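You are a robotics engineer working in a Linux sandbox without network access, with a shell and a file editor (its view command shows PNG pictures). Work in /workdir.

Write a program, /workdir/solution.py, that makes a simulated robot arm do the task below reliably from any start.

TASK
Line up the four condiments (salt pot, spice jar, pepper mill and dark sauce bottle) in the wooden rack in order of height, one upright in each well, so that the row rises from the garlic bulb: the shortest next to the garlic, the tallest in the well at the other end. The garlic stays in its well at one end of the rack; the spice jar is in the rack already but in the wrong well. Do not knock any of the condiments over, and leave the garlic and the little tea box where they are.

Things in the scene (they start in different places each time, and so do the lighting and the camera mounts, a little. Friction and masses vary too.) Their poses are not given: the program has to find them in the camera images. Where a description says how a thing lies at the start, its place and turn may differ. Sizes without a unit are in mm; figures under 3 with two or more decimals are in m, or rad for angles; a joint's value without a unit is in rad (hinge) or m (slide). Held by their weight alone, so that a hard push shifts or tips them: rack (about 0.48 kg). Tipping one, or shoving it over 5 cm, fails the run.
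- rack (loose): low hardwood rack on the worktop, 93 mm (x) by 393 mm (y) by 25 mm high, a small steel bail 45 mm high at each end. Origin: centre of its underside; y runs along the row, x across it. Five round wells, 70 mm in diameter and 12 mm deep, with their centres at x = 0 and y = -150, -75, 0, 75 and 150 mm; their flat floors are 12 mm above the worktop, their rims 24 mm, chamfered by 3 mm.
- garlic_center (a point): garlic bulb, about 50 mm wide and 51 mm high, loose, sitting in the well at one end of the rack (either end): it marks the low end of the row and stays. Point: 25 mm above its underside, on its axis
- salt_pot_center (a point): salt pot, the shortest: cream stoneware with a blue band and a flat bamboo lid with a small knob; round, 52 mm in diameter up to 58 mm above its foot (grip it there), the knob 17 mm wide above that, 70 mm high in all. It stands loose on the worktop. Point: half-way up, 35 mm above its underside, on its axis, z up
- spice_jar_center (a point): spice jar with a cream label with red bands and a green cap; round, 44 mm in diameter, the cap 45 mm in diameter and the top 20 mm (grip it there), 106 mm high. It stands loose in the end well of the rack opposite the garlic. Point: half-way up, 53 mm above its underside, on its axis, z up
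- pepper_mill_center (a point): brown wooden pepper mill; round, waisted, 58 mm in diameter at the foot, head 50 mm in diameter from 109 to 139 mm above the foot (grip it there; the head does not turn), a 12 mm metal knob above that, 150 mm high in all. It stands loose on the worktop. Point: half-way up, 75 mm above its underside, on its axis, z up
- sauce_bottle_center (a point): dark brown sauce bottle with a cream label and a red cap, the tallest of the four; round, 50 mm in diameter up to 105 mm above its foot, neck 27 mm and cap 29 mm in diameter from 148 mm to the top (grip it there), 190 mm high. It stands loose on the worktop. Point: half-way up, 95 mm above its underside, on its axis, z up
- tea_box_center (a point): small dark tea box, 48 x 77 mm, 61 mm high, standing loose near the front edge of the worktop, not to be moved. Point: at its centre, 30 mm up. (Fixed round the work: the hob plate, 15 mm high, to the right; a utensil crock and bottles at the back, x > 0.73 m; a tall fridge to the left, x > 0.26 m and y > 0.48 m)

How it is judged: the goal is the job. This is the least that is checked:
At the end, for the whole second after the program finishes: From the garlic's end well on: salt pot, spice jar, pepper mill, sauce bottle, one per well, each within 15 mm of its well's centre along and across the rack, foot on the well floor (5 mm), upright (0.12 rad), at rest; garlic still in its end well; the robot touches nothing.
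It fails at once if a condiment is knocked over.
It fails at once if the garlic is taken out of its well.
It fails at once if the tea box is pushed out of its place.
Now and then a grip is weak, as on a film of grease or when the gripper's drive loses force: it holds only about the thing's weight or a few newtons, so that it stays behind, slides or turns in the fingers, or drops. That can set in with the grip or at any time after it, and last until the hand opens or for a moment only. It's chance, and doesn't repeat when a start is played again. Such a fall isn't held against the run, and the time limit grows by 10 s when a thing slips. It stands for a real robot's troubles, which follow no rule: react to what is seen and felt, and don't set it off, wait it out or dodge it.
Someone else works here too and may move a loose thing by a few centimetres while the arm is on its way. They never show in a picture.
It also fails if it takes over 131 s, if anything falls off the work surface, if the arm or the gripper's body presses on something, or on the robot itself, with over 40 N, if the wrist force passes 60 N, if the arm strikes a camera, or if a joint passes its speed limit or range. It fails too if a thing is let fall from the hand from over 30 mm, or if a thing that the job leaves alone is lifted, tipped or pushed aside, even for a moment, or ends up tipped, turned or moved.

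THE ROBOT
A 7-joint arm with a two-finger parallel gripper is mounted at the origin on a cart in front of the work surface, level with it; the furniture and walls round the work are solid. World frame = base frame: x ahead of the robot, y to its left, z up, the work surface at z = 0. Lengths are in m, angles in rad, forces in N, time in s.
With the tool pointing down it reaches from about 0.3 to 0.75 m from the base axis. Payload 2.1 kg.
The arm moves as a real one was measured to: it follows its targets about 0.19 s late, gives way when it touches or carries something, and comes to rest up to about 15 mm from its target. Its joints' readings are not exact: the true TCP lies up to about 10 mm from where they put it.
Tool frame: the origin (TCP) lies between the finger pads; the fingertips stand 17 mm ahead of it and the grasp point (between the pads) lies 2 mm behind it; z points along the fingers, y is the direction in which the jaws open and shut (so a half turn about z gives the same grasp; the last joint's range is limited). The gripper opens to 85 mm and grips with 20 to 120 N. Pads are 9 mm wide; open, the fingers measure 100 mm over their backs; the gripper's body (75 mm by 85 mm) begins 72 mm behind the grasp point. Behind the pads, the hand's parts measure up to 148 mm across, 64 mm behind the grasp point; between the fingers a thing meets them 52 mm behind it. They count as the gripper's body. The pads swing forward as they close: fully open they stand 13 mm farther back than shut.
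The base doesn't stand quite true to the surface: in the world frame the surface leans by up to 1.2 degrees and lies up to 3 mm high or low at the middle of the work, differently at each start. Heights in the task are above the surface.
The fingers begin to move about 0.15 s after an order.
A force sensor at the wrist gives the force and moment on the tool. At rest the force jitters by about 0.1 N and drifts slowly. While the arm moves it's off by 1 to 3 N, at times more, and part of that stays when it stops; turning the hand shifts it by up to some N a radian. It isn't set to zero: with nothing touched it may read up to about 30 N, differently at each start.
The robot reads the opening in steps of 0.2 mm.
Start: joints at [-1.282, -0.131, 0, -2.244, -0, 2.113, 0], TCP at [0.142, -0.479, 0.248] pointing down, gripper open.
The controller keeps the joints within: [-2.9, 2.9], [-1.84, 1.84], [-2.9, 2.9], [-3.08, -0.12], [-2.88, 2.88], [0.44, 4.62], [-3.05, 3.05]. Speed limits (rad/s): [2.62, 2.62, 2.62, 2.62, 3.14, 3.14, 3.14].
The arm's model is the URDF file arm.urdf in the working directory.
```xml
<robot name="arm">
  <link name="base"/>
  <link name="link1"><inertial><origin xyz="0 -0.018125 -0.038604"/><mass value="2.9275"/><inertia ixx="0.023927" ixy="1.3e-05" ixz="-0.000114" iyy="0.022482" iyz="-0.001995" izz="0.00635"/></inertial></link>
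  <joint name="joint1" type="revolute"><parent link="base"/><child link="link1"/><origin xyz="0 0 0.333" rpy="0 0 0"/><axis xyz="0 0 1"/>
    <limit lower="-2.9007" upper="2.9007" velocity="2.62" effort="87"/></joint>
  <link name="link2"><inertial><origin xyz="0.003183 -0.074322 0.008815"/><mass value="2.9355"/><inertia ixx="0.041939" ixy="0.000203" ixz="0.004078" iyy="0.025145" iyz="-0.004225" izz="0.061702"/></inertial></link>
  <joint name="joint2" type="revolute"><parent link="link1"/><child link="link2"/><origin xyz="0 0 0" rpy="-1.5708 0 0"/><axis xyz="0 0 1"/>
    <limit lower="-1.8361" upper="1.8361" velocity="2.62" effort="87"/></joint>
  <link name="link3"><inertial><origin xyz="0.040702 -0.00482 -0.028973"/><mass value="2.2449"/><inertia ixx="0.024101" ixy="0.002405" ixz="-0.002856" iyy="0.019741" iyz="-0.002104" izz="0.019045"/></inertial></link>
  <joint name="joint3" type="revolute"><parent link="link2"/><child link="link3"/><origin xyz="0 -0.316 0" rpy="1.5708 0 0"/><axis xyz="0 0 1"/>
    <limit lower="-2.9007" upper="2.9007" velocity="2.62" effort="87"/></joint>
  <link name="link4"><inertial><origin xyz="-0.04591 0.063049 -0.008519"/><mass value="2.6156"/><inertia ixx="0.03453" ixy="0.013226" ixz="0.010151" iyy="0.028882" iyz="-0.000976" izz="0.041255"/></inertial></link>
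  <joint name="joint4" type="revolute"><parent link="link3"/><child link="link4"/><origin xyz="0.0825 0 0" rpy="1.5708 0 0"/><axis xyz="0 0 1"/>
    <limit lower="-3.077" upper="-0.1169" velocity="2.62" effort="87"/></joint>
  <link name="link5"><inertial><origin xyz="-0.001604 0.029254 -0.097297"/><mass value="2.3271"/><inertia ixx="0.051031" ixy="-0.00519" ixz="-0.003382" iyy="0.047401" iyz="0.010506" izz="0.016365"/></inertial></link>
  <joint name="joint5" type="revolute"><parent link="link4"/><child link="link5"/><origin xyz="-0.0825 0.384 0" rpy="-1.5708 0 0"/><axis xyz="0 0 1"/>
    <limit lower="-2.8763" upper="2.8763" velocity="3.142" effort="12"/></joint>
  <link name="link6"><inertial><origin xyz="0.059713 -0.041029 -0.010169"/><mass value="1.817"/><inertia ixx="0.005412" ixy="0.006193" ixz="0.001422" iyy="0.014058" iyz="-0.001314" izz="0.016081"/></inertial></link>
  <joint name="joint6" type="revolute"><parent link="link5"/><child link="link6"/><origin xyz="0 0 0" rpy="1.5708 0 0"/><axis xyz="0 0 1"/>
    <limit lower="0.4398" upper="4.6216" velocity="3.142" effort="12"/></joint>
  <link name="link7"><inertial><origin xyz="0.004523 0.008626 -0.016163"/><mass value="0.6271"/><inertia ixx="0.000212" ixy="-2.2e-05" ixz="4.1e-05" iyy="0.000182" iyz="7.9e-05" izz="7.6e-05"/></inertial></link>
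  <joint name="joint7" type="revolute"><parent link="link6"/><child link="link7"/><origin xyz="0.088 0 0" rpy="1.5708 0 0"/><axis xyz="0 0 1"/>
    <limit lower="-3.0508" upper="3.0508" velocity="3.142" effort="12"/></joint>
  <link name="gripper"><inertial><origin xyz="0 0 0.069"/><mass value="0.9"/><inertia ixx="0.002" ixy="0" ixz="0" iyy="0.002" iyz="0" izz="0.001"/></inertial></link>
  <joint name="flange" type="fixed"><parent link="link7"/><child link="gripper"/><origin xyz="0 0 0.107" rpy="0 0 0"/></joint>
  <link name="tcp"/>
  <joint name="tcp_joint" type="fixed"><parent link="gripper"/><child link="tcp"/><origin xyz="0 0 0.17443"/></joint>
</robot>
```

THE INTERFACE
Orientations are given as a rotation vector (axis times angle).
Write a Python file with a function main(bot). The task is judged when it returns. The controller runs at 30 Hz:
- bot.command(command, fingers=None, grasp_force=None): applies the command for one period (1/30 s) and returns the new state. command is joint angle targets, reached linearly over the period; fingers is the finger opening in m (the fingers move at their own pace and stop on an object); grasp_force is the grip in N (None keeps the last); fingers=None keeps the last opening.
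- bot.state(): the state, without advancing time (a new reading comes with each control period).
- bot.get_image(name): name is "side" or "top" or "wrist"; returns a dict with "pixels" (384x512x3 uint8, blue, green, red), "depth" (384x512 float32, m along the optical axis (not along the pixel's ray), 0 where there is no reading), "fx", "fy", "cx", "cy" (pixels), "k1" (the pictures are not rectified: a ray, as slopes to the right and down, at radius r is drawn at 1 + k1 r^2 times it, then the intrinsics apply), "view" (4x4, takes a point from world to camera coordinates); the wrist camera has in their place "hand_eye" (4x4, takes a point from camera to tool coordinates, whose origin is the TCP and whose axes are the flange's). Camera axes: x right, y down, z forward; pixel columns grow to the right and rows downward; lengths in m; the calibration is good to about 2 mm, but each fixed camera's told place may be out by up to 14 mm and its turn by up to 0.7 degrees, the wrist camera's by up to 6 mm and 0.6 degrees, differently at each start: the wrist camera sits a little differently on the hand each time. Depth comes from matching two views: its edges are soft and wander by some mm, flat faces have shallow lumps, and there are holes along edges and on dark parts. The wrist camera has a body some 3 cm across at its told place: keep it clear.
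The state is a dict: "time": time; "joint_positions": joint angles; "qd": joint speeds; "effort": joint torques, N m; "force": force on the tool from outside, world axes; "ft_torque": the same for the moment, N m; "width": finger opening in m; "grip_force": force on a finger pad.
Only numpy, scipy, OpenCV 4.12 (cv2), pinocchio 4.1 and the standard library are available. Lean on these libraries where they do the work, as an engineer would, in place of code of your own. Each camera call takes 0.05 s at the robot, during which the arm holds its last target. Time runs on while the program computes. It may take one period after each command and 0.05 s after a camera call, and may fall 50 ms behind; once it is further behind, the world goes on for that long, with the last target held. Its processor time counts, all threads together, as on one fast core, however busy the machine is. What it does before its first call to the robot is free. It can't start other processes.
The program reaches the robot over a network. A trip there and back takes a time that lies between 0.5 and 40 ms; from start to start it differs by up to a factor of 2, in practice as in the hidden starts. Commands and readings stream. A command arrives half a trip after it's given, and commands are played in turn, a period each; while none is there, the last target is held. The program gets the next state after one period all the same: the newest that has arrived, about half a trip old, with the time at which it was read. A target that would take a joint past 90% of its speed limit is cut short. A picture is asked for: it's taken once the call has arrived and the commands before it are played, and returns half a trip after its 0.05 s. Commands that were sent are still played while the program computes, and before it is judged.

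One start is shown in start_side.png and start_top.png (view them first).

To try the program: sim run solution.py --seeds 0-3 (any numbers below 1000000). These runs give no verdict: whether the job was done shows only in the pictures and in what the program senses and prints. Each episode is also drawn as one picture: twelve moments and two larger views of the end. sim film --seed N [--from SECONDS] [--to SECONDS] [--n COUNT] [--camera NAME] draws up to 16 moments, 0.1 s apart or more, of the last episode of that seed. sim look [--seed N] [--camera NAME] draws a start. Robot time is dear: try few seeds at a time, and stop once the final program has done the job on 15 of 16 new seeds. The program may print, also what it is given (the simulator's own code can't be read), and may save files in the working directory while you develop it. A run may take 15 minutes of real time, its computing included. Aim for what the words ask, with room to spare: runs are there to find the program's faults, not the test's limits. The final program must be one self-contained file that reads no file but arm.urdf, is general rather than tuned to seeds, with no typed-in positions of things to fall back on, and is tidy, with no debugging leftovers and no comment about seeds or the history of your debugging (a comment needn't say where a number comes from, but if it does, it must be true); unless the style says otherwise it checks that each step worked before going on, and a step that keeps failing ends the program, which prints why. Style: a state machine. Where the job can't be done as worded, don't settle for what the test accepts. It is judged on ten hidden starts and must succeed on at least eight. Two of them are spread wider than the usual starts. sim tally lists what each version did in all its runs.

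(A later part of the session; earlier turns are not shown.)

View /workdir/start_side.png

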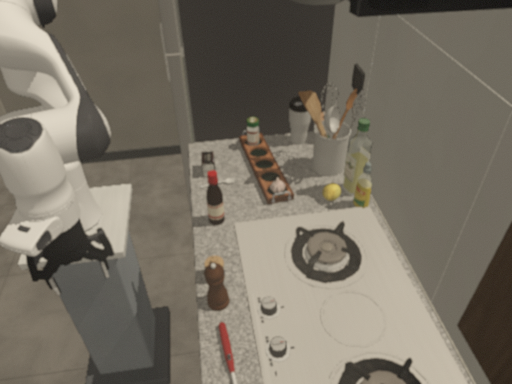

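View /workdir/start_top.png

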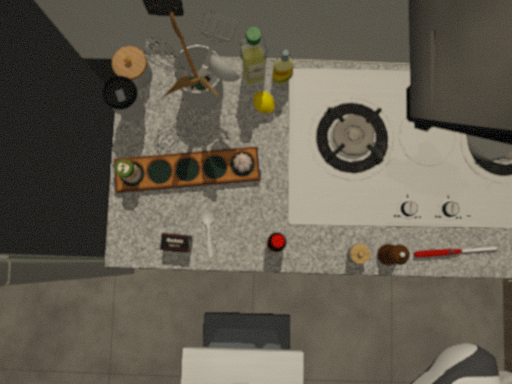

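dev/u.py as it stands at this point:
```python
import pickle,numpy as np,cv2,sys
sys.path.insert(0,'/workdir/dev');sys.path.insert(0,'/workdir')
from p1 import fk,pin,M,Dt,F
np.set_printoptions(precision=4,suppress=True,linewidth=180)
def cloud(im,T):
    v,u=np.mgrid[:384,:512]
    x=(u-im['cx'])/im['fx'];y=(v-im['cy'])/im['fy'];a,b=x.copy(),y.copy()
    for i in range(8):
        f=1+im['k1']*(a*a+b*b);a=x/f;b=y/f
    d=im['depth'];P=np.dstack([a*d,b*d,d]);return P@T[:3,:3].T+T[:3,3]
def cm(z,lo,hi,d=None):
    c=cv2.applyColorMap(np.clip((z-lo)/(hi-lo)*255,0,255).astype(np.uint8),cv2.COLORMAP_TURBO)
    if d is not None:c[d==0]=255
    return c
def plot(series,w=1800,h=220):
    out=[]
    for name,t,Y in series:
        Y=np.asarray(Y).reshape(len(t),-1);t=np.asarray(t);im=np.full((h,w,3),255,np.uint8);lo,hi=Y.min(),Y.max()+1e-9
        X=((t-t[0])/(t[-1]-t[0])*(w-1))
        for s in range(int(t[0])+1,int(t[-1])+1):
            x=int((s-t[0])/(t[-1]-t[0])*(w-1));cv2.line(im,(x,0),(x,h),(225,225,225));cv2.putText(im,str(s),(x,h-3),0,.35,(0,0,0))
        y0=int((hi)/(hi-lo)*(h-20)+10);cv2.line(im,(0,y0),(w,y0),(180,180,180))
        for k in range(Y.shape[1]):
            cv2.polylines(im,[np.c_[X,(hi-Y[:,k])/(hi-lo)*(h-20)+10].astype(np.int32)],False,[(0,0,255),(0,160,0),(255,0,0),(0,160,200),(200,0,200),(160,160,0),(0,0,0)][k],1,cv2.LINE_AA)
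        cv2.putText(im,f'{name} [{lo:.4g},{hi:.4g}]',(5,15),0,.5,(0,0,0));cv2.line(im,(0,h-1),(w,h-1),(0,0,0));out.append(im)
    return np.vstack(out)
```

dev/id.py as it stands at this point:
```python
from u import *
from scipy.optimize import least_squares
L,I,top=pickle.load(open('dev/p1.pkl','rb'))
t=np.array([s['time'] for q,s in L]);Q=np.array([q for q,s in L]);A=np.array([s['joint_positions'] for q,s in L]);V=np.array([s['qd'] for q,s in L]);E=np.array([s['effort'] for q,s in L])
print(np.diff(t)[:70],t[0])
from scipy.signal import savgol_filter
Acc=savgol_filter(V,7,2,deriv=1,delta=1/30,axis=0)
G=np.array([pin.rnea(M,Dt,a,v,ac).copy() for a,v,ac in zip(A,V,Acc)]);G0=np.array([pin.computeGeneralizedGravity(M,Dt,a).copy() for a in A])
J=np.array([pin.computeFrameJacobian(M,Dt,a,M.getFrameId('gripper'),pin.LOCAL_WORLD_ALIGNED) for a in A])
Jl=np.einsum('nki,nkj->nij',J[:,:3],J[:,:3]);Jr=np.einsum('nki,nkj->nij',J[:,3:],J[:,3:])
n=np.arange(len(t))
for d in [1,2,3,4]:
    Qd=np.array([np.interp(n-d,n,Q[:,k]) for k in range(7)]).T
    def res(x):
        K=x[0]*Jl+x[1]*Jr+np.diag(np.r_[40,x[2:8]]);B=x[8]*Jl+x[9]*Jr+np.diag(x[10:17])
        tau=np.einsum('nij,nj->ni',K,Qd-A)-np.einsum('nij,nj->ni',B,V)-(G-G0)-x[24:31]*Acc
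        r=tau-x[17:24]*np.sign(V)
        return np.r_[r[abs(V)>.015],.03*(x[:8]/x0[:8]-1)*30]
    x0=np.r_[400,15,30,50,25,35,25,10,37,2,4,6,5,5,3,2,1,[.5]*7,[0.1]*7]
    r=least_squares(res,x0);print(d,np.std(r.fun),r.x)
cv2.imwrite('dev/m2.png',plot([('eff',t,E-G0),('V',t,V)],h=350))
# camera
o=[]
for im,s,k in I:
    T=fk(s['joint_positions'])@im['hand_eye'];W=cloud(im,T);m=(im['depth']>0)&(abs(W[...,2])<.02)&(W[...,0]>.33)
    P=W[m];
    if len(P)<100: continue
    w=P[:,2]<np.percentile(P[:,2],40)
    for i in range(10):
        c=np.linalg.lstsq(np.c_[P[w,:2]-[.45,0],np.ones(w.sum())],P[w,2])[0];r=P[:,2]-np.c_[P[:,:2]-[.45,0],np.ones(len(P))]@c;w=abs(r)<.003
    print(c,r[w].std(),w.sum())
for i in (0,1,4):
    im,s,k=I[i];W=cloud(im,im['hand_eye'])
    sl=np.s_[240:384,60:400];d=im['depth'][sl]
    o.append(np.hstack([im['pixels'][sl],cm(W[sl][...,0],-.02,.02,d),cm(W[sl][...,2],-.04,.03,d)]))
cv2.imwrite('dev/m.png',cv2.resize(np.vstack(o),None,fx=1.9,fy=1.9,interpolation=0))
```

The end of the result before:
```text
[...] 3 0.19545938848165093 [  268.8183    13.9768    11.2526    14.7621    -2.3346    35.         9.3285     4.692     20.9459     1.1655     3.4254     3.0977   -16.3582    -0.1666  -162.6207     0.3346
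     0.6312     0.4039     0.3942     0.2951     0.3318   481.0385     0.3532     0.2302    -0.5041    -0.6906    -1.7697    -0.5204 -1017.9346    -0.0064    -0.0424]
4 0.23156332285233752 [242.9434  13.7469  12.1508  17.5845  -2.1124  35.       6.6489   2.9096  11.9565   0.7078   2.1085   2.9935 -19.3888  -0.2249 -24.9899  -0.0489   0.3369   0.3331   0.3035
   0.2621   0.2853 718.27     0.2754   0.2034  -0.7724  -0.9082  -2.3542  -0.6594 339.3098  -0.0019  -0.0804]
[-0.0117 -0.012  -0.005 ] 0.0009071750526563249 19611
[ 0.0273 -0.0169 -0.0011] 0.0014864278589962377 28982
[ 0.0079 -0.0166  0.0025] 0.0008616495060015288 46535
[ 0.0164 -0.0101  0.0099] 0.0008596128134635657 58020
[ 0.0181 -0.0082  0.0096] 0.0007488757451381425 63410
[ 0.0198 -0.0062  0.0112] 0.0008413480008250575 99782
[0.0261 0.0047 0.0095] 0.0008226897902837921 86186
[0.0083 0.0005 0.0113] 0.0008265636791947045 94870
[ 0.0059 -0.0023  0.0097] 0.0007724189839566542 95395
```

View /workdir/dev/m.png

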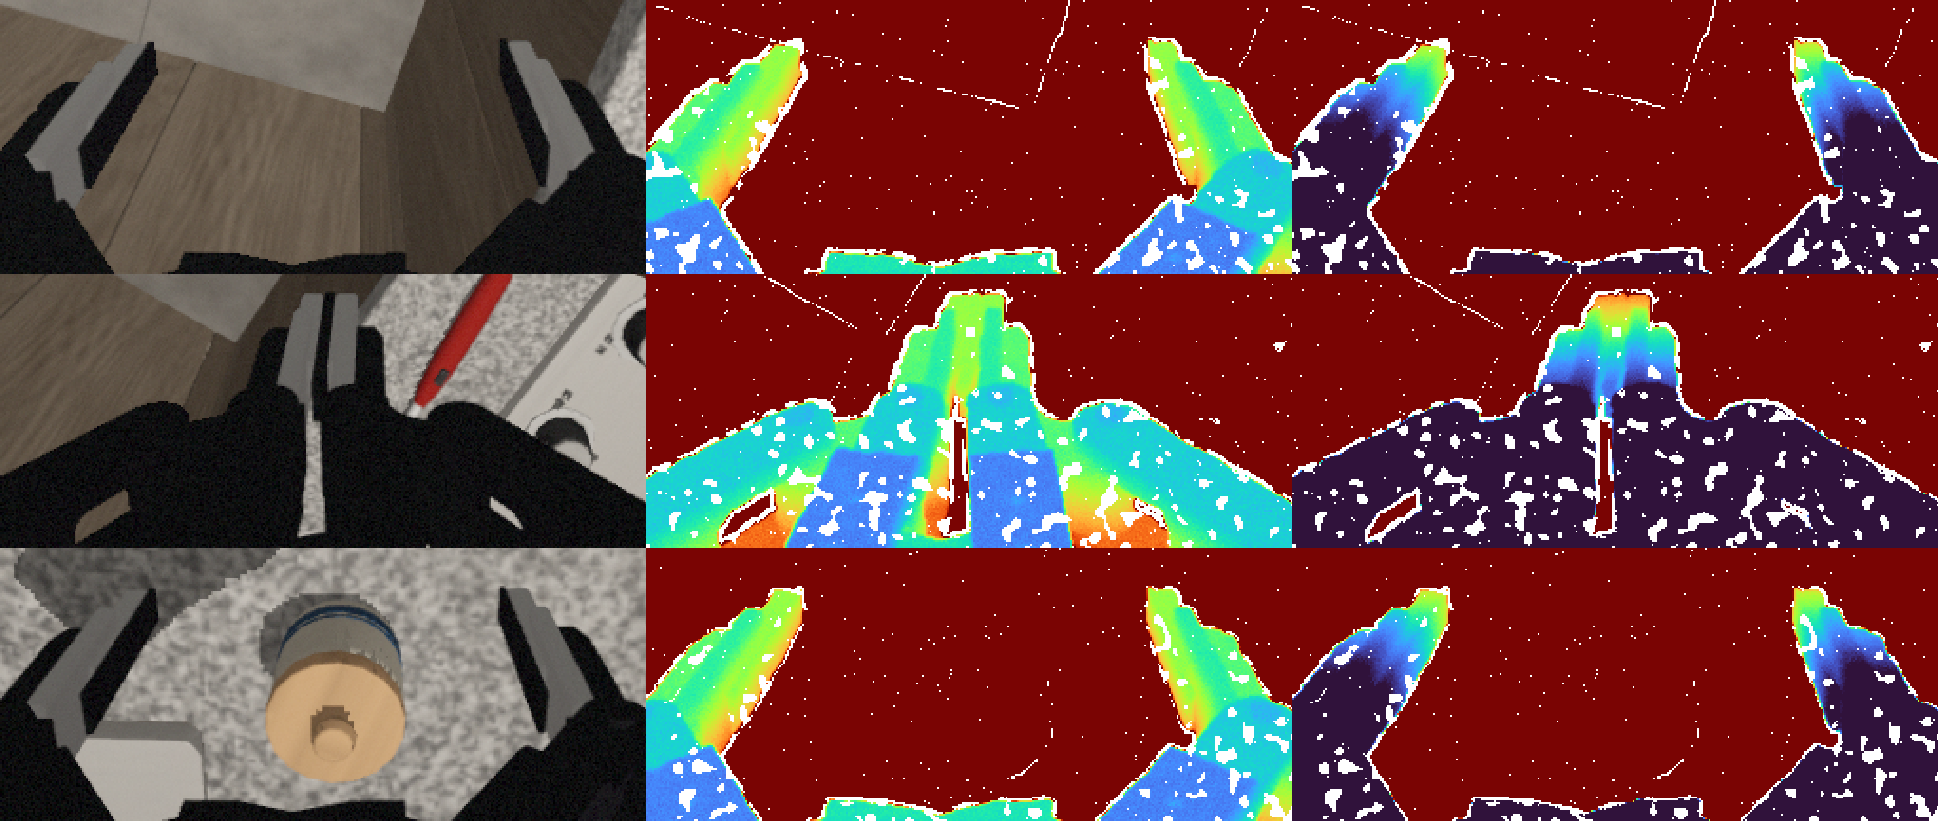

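```bash
cd /workdir; cat > dev/id2.py <<'E'
exec(open('dev/id.py').read().split('for d in')[0].replace('print(','(') )
for fr in ['gripper','tcp']:
  J=np.array([pin.computeFrameJacobian(M,Dt,a,M.getFrameId(fr),pin.LOCAL_WORLD_ALIGNED) for a in A])
  Jl=np.einsum('nki,nkj->nij',J[:,:3],J[:,:3]);Jr=np.einsum('nki,nkj->nij',J[:,3:],J[:,3:])
  for d in [0,1,1.5,2]:
    Qd=np.array([np.interp(n-d,n,Q[:,k]) for k in range(7)]).T
    def res(x):
        K=x[0]*Jl+x[1]*Jr+np.diag(x[2:9]);B=x[9]*Jl+x[10]*Jr+np.diag(x[11:18])
        return (np.einsum('nij,nj->ni',K,Qd-A)-np.einsum('nij,nj->ni',B,V)+x[18:25]-(E-G0)).ravel()
    r=least_squares(res,np.ones(25));print(fr,d,np.std(r.fun),r.x.round(2))
print(np.std(E-G0,0))
for k in range(7):
    m=abs(V[:,k])>.02
    if m.sum(): print(k,np.linalg.lstsq(np.c_[np.sign(V[m,k]),V[m,k],Acc[m,k],np.ones(m.sum())],(E-G)[m,k])[0])
# fingers
im,s,k=I[1];W=cloud(im,im['hand_eye'])*1e3
for v in range(246,280,2): print(v,W[v,218:242:3,0].round(1),W[v,228,1:].round(1))
print(W[256,212:246,1].round(1)); print(im['pixels'][256,212:246,1]); print(im['pixels'][244:256,224,1],im['depth'][244:256,224])
# wells
for i in (5,6,7,8):
    im,s,k=I[i];T=fk(s['joint_positions'])@im['hand_eye'];W=cloud(im,T);p=im['pixels'].astype(int)
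    m=((p[...,1]>=p[...,2])&(p.max(2)<85)&(W[...,2]<.04)&(W[...,2]>.01)|(im['depth']==0)&(p.max(2)<85)).astype(np.uint8)
    m=cv2.morphologyEx(m,cv2.MORPH_OPEN,np.ones((5,5)))
    nn,lab,st,c=cv2.connectedComponentsWithStats(m)
    print(i,[ (W[(lab==j)&(im['depth']>0)].mean(0)*1e3).round(1).tolist()+[int(st[j,4])] for j in range(1,nn) if st[j,4]>2200])
E
python dev/id2.py
python - <<'E'
import sys;sys.path.insert(0,'dev')
from u import *
L,I,top=pickle.load(open('dev/p1.pkl','rb'))
from scipy.optimize import least_squares
out=[]
for i,c,(lo,hi),r in [(4,(.37,-.05),(.02,.05),.026),(8,(.52,-.02),(.05,.11),.022),(2,(.35,-.37),(.115,.13),.025),(2,(.33,-.25),(.03,.09),.025)]:
    im,s,k=I[i];W=cloud(im,fk(s['joint_positions'])@im['hand_eye'])[im['depth']>0]
    m=(np.hypot(*(W[:,:2]-c).T)<.06);P=W[m];z0=np.percentile(P[:,2],15) if i!=8 else .0135+.012
    P[:,2]-=z0;B=P[(P[:,2]>lo)&(P[:,2]<hi)]
    c=least_squares(lambda c:np.hypot(*(B[:,:2]-c).T)-r,B[:,:2].mean(0)+[.01,0],loss='cauchy',f_scale=.002).x;print(c,z0)
    img=np.full((1000,330,3),255,np.uint8)
    for z in range(0,200,10):cv2.line(img,(0,980-z*5),(330,980-z*5),(220,220,220));cv2.putText(img,str(z),(300,980-z*5),0,.4,0)
    for x in range(0,60,10):cv2.line(img,(x*5,0),(x*5,1000),(220,220,220))
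    for rr,z in zip(np.hypot(*(P[:,:2]-c).T),P[:,2]):cv2.circle(img,(int(rr*5e3),int(980-z*5e3)),0,(200,0,0))
    out.append(img)
cv2.imwrite('dev/m.png',np.hstack(out))
cv2.imwrite('dev/m2.png',cv2.resize(np.hstack([I[8][0]['pixels'][:,200:],I[6][0]['pixels'][:,50:300]]),None,fx=3,fy=3,interpolation=0))
E
```

View /workdir/dev/m.png

View /workdir/dev/m2.png

```text
gripper 0 0.16702179194920738 [231.53   5.39  22.9   24.77  64.31  21.24  69.82  25.34   9.08  28.73   1.01   5.18   6.36   4.77   5.4   -0.74   3.41   1.62  -0.11   0.14  -0.18  -0.19   0.02  -0.07  -0.03]
gripper 1 0.09560242040306945 [306.99   9.64  33.08  26.64  56.77  23.64  26.85  26.17  11.18  33.14   1.52   5.87   6.8    3.87   5.63  -1.48   2.88   1.73  -0.21   0.11  -0.25  -0.14   0.01  -0.06  -0.04]
gripper 1.5 0.06218793300091037 [350.35  12.33  39.02  27.22  52.33  24.38   2.76  25.78  11.02  34.3    1.76   6.05   6.95   2.95   5.57  -1.94   2.42   1.55  -0.26   0.09  -0.28  -0.11   0.    -0.05  -0.04]
gripper 2 0.05358476993632645 [400.01  15.42  45.86  27.47  47.26  24.77 -24.78  24.89   9.65  34.98   1.96   6.13   7.08   1.4    5.43  -2.49   1.89   1.2   -0.33   0.07  -0.32  -0.08  -0.    -0.04  -0.04]
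tcp 0 0.2062047787802982 [188.09   1.73  27.64  36.06  69.11  20.2  251.55  22.69  11.82  22.46   0.26   6.05   7.82  -2.15   5.39  10.14   3.06   2.18  -0.14   0.15  -0.13  -0.21  -0.03  -0.06  -0.03]
tcp 1 0.17400260926917824 [237.83   2.74  35.77  42.63  66.4   22.68 215.02  23.48  16.21  24.43   0.35   6.39   8.67  -3.34   5.67   9.28   2.62   2.58  -0.22   0.13  -0.16  -0.17  -0.04  -0.05  -0.04]
tcp 1.5 0.17027342363528947 [262.89   3.38  39.37  45.98  65.03  23.55 196.24  23.33  17.55  24.22   0.39   6.29   8.97  -4.26   5.65   8.63   2.26   2.54  -0.26   0.12  -0.18  -0.16  -0.04  -0.04  -0.04]
tcp 2 0.1801570632340577 [288.07   4.04  42.47  49.38  63.72  24.19 173.48  22.88  18.09  23.3    0.42   6.     9.19  -5.55   5.55   7.82   1.84   2.34  -0.29   0.11  -0.2   -0.14  -0.05  -0.03  -0.04]
[0.613  0.904  0.6518 0.8245 0.1316 0.6632 0.3112]
0 [ 0.661   0.3874  0.1944 -0.2675]
1 [ 0.8909 -0.0423  0.169  -0.0379]
2 [  0.8396 -10.9257   0.3686  -0.4493]
3 [ 0.8252  0.1069  0.1786 -0.5763]
5 [ 0.7962  0.0029  0.0385 -0.1204]
6 [ 0.3451  0.0552  0.0413 -0.0043]
246 [355.  334.4 316.8 300.6 286.8 273.3 260.9 248.8] [ 58.7 682.6]
248 [353.4 326.3 308.2 292.7 -78.2 -78.2 -78.2 -78.2] [ 56.1 651.6]
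250 [-78.2 -78.2 -78.2  14.8 -78.2   0.1  52.5  10.2] [ 3.  48.5]
252 [-78.2  -0.6  -0.6  -0.8  -0.7  -1.5   0.2  -1. ] [-0.3 10. ]
254 [-78.2  -0.9  -1.   -0.4  -0.8  -0.7  -0.5  -1.1] [-0.5  8.4]
256 [ 2.9 -0.2 -0.8 -0.1 -1.  -0.7 -1.2 -1.4] [-0.6  6.3]
258 [-2.7 -2.4 -0.4 -0.9 -0.8 -0.5 -1.  -4.2] [-0.8  4.3]
260 [-4.9 -4.4 -0.7 -0.6 -0.3 -1.1 -1.2 -5.1] [-0.9  2.5]
262 [-5.5 -4.5 -0.4 -0.3 -0.9 -0.8 -1.2 -4.7] [-1.1  0.2]
264 [-4.6 -4.2 -0.5 -0.5 -1.  -1.  -1.4 -4.9] [-1.2 -1.7]
266 [-5.1 -3.7 -0.8 -0.1 -0.5 -0.6 -1.2 -5. ] [-1.4 -3.5]
268 [ -5.1  -3.9  -0.9  -0.3 -78.2  -0.8  -1.4  -5.2] [ -14.9 -154.9]
270 [ -5.4  -4.6  -0.5  -0.8 -78.2  -0.8  -1.4  -5.5] [ -14.9 -154.9]
272 [ -5.   -4.4  -0.7  -0.8 -78.2  -0.6  -3.8  -5.4] [ -14.9 -154.9]
274 [-5.3 -4.  -0.6 -0.8 -1.3 -1.1 -4.9 -5.9] [ -2.  -11.6]
276 [-5.2 -4.6 -1.6 -1.4 -1.6 -0.3 -5.3 -5.2] [ -2.1 -13.2]
278 [-4.8 -3.1 -0.8 -1.2 -1.2 -0.7 -4.6 -5.7] [ -2.2 -14.8]
[114.8 110.2 104.8 -14.9 -14.9 -14.9   5.1   3.7   3.4   2.9   2.2   1.8   1.3   0.8   0.4  -0.   -0.6  -1.   -1.6  -2.2  -2.6  -3.   -3.6  -4.   -4.5  -5.   -5.5  -6.   -6.5
  -6.9  -7.4  -7.9  -8.3  -8.8]
[ 48  52  52  51  45  72 100 105 100  99 106 101 100 100 103 101  99  75  12  19  22  14  15  42  99 102 102 102 103 102 102 102 104 103]
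[ 42  47  46  48  47  49  89 102 104 105 104 104] [0.9717 0.9641 0.9564 0.9444 0.9238 0.     0.     0.1893 0.1809 0.1797 0.178  0.1769]
5 [[604.8, 51.0, 26.3, 2396], [608.9, 125.5, 25.9, 2445], [612.5, 199.8, 25.5, 2273]]
6 [[600.6, 53.1, 26.1, 3248], [604.0, 128.7, 26.7, 2901], [609.2, 204.3, 27.1, 2390]]
7 [[609.7, 196.1, 25.2, 3412], [605.0, 121.4, 25.2, 2942]]
8 [[605.8, 118.0, 22.8, 5351], [601.2, 46.5, 23.0, 5056]]
[ 0.4021 -0.0554] -0.010212782768050592
[ 0.5983 -0.026 ] 0.025500000000000002
[ 0.3865 -0.3498] -0.2030287079229604
[ 0.4068 -0.2476] 0.0059512826732927345
```

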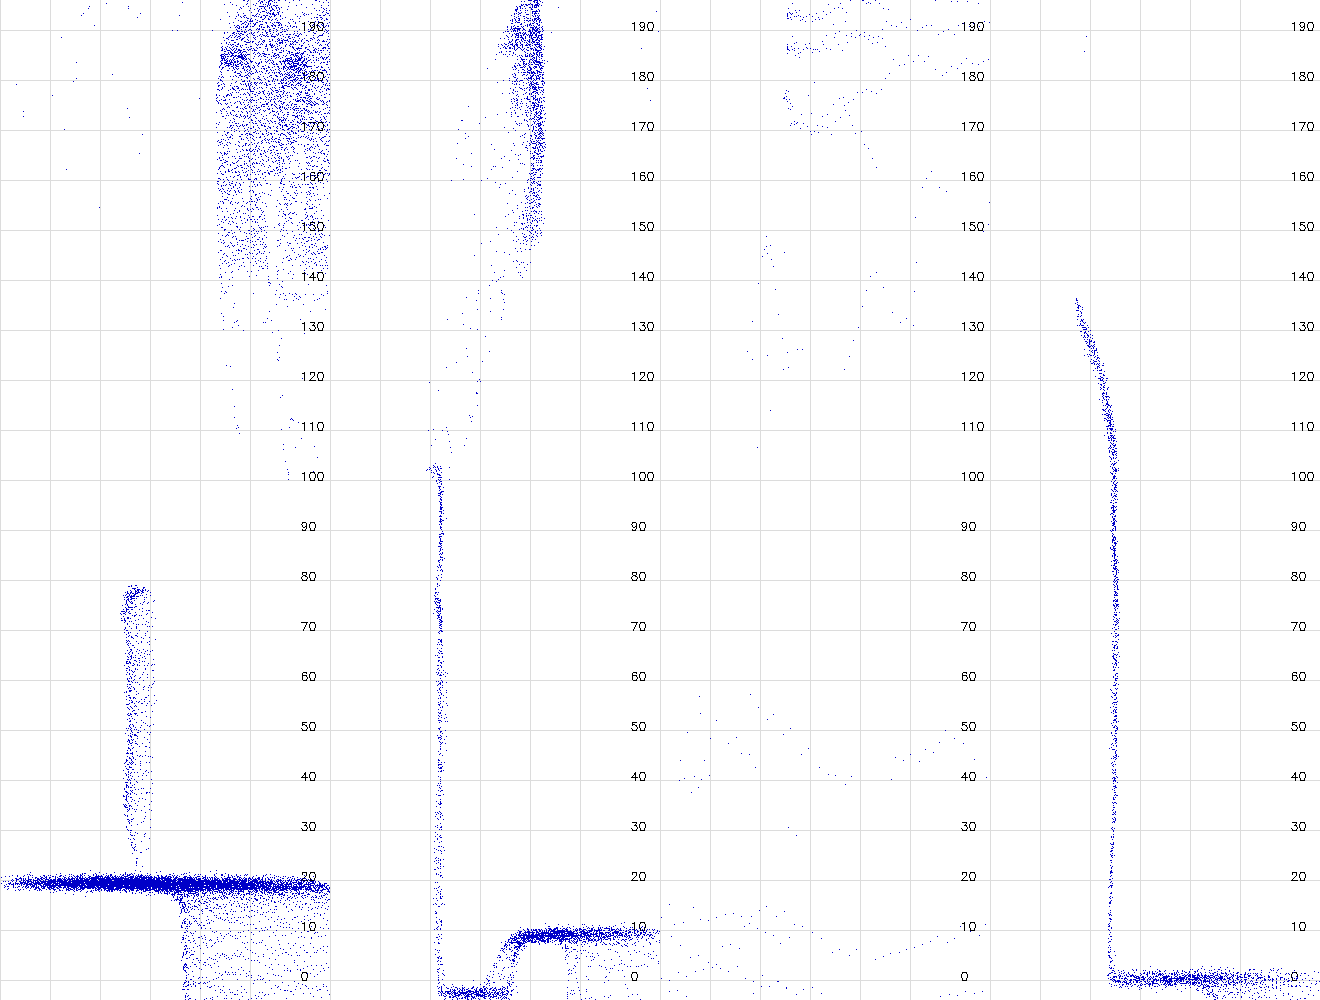

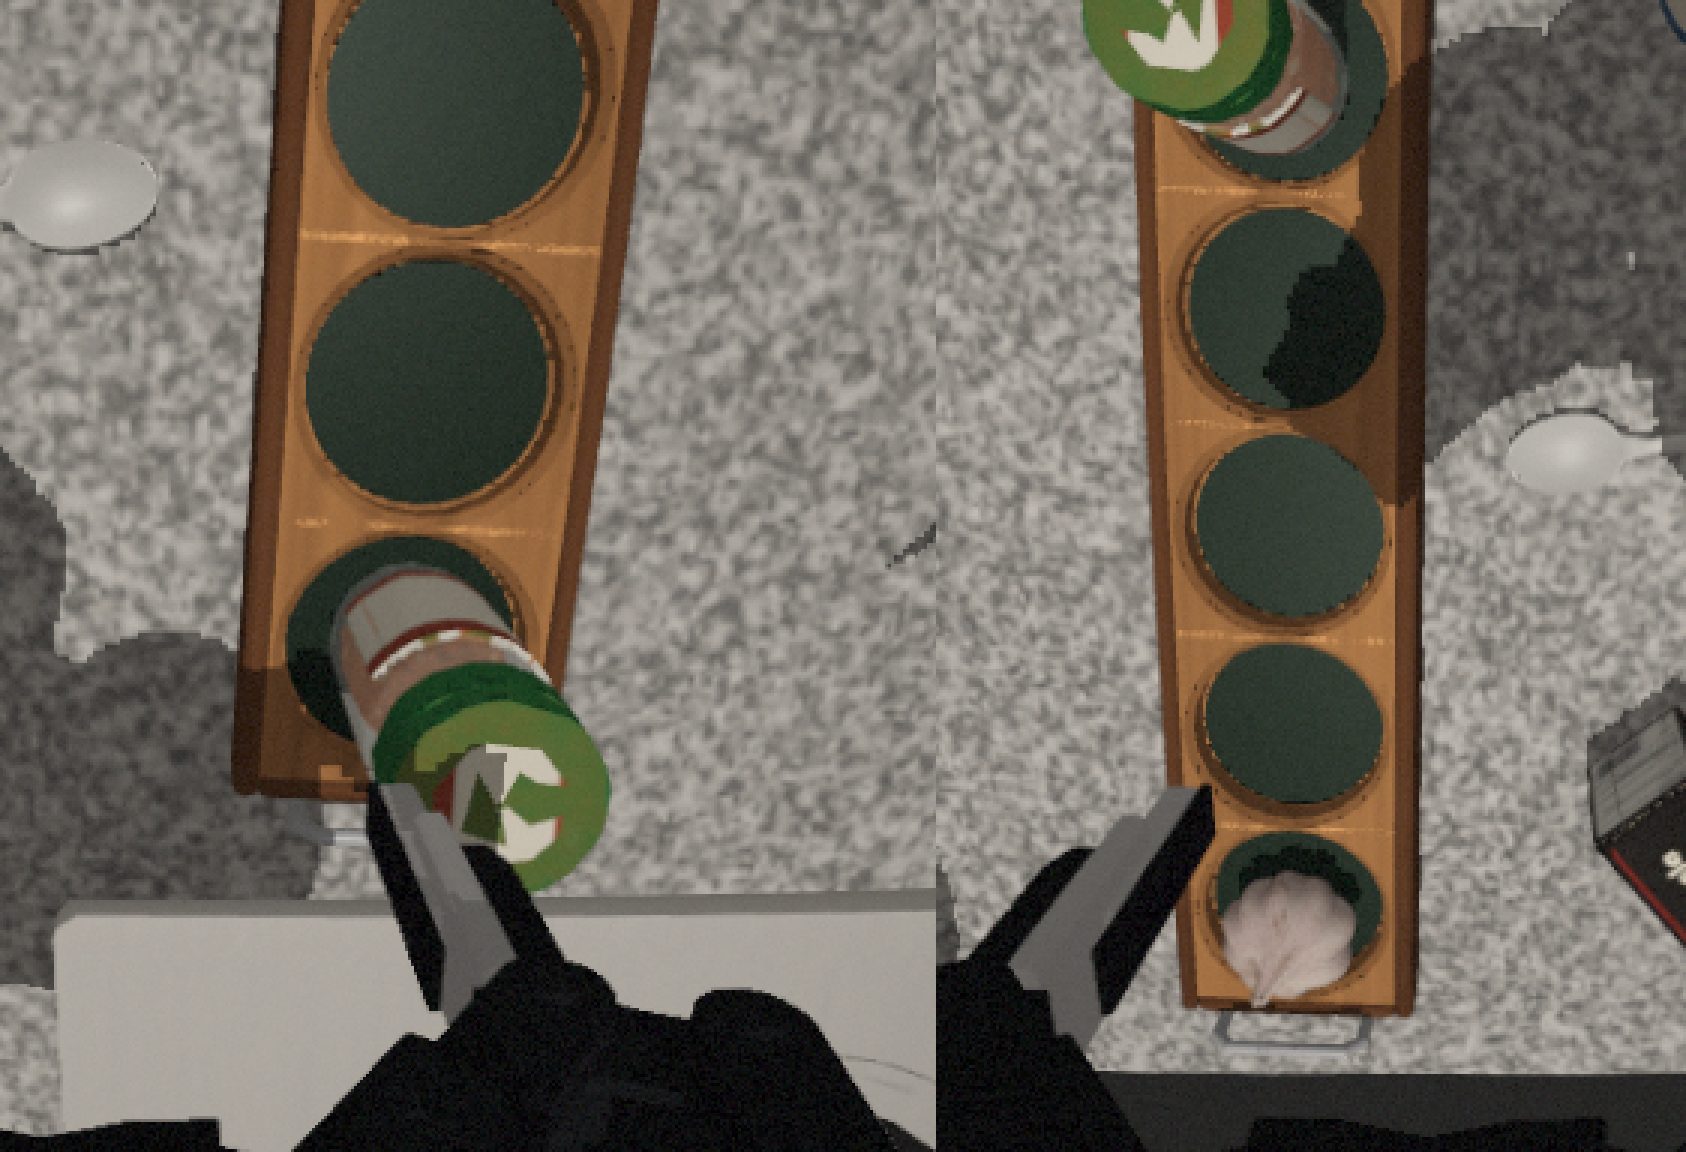

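```bash
cd /workdir; python - <<'E'
import sys;sys.path.insert(0,'dev')
from u import *
L,I,top=pickle.load(open('dev/p1.pkl','rb'))
from scipy.optimize import least_squares
out=[]
for i,c,(lo,hi),r,pl in [(4,(.40,-.055),(.02,.05),.026,(.0181,-.0082,.0096)),(1,(.37,-.37),(.115,.13),.025,(0.0273,-0.0169,-0.0011)),(2,(.37,-.37),(.115,.13),.025,(.0079,-.0166,.0025)),(1,(.36,-.25),(.03,.09),.025,(0.0273,-0.0169,-0.0011))]:
    im,s,k=I[i];W=cloud(im,fk(s['joint_positions'])@im['hand_eye'])[im['depth']>0]
    W=(W-[.45,0,pl[2]])@pin.exp3(np.array([pl[1],-pl[0],0]))+[.45,0,0]
    m=(np.hypot(*(W[:,:2]-c).T)<.065);P=W[m];B=P[(P[:,2]>lo)&(P[:,2]<hi)]
    c=least_squares(lambda c:np.hypot(*(B[:,:2]-c).T)-r,B[:,:2].mean(0)+[.01,0],loss='cauchy',f_scale=.002).x;print(c)
    img=np.full((1000,330,3),255,np.uint8)
    for z in range(0,200,10):cv2.line(img,(0,980-z*5),(330,980-z*5),(220,220,220));cv2.putText(img,str(z),(300,980-z*5),0,.4,0)
    for x in range(0,60,10):cv2.line(img,(x*5,0),(x*5,1000),(220,220,220))
    for rr,z in zip(np.hypot(*(P[:,:2]-c).T),P[:,2]):cv2.circle(img,(int(rr*5e3),int(980-z*5e3)),0,(200,0,0))
    out.append(img)
cv2.imwrite('dev/m.png',np.hstack(out))
E
```

View /workdir/dev/m.png

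```text
[ 0.4542 -0.0515]
[ 0.4367 -0.3824]
[ 0.4363 -0.3748]
[ 0.4056 -0.257 ]
```

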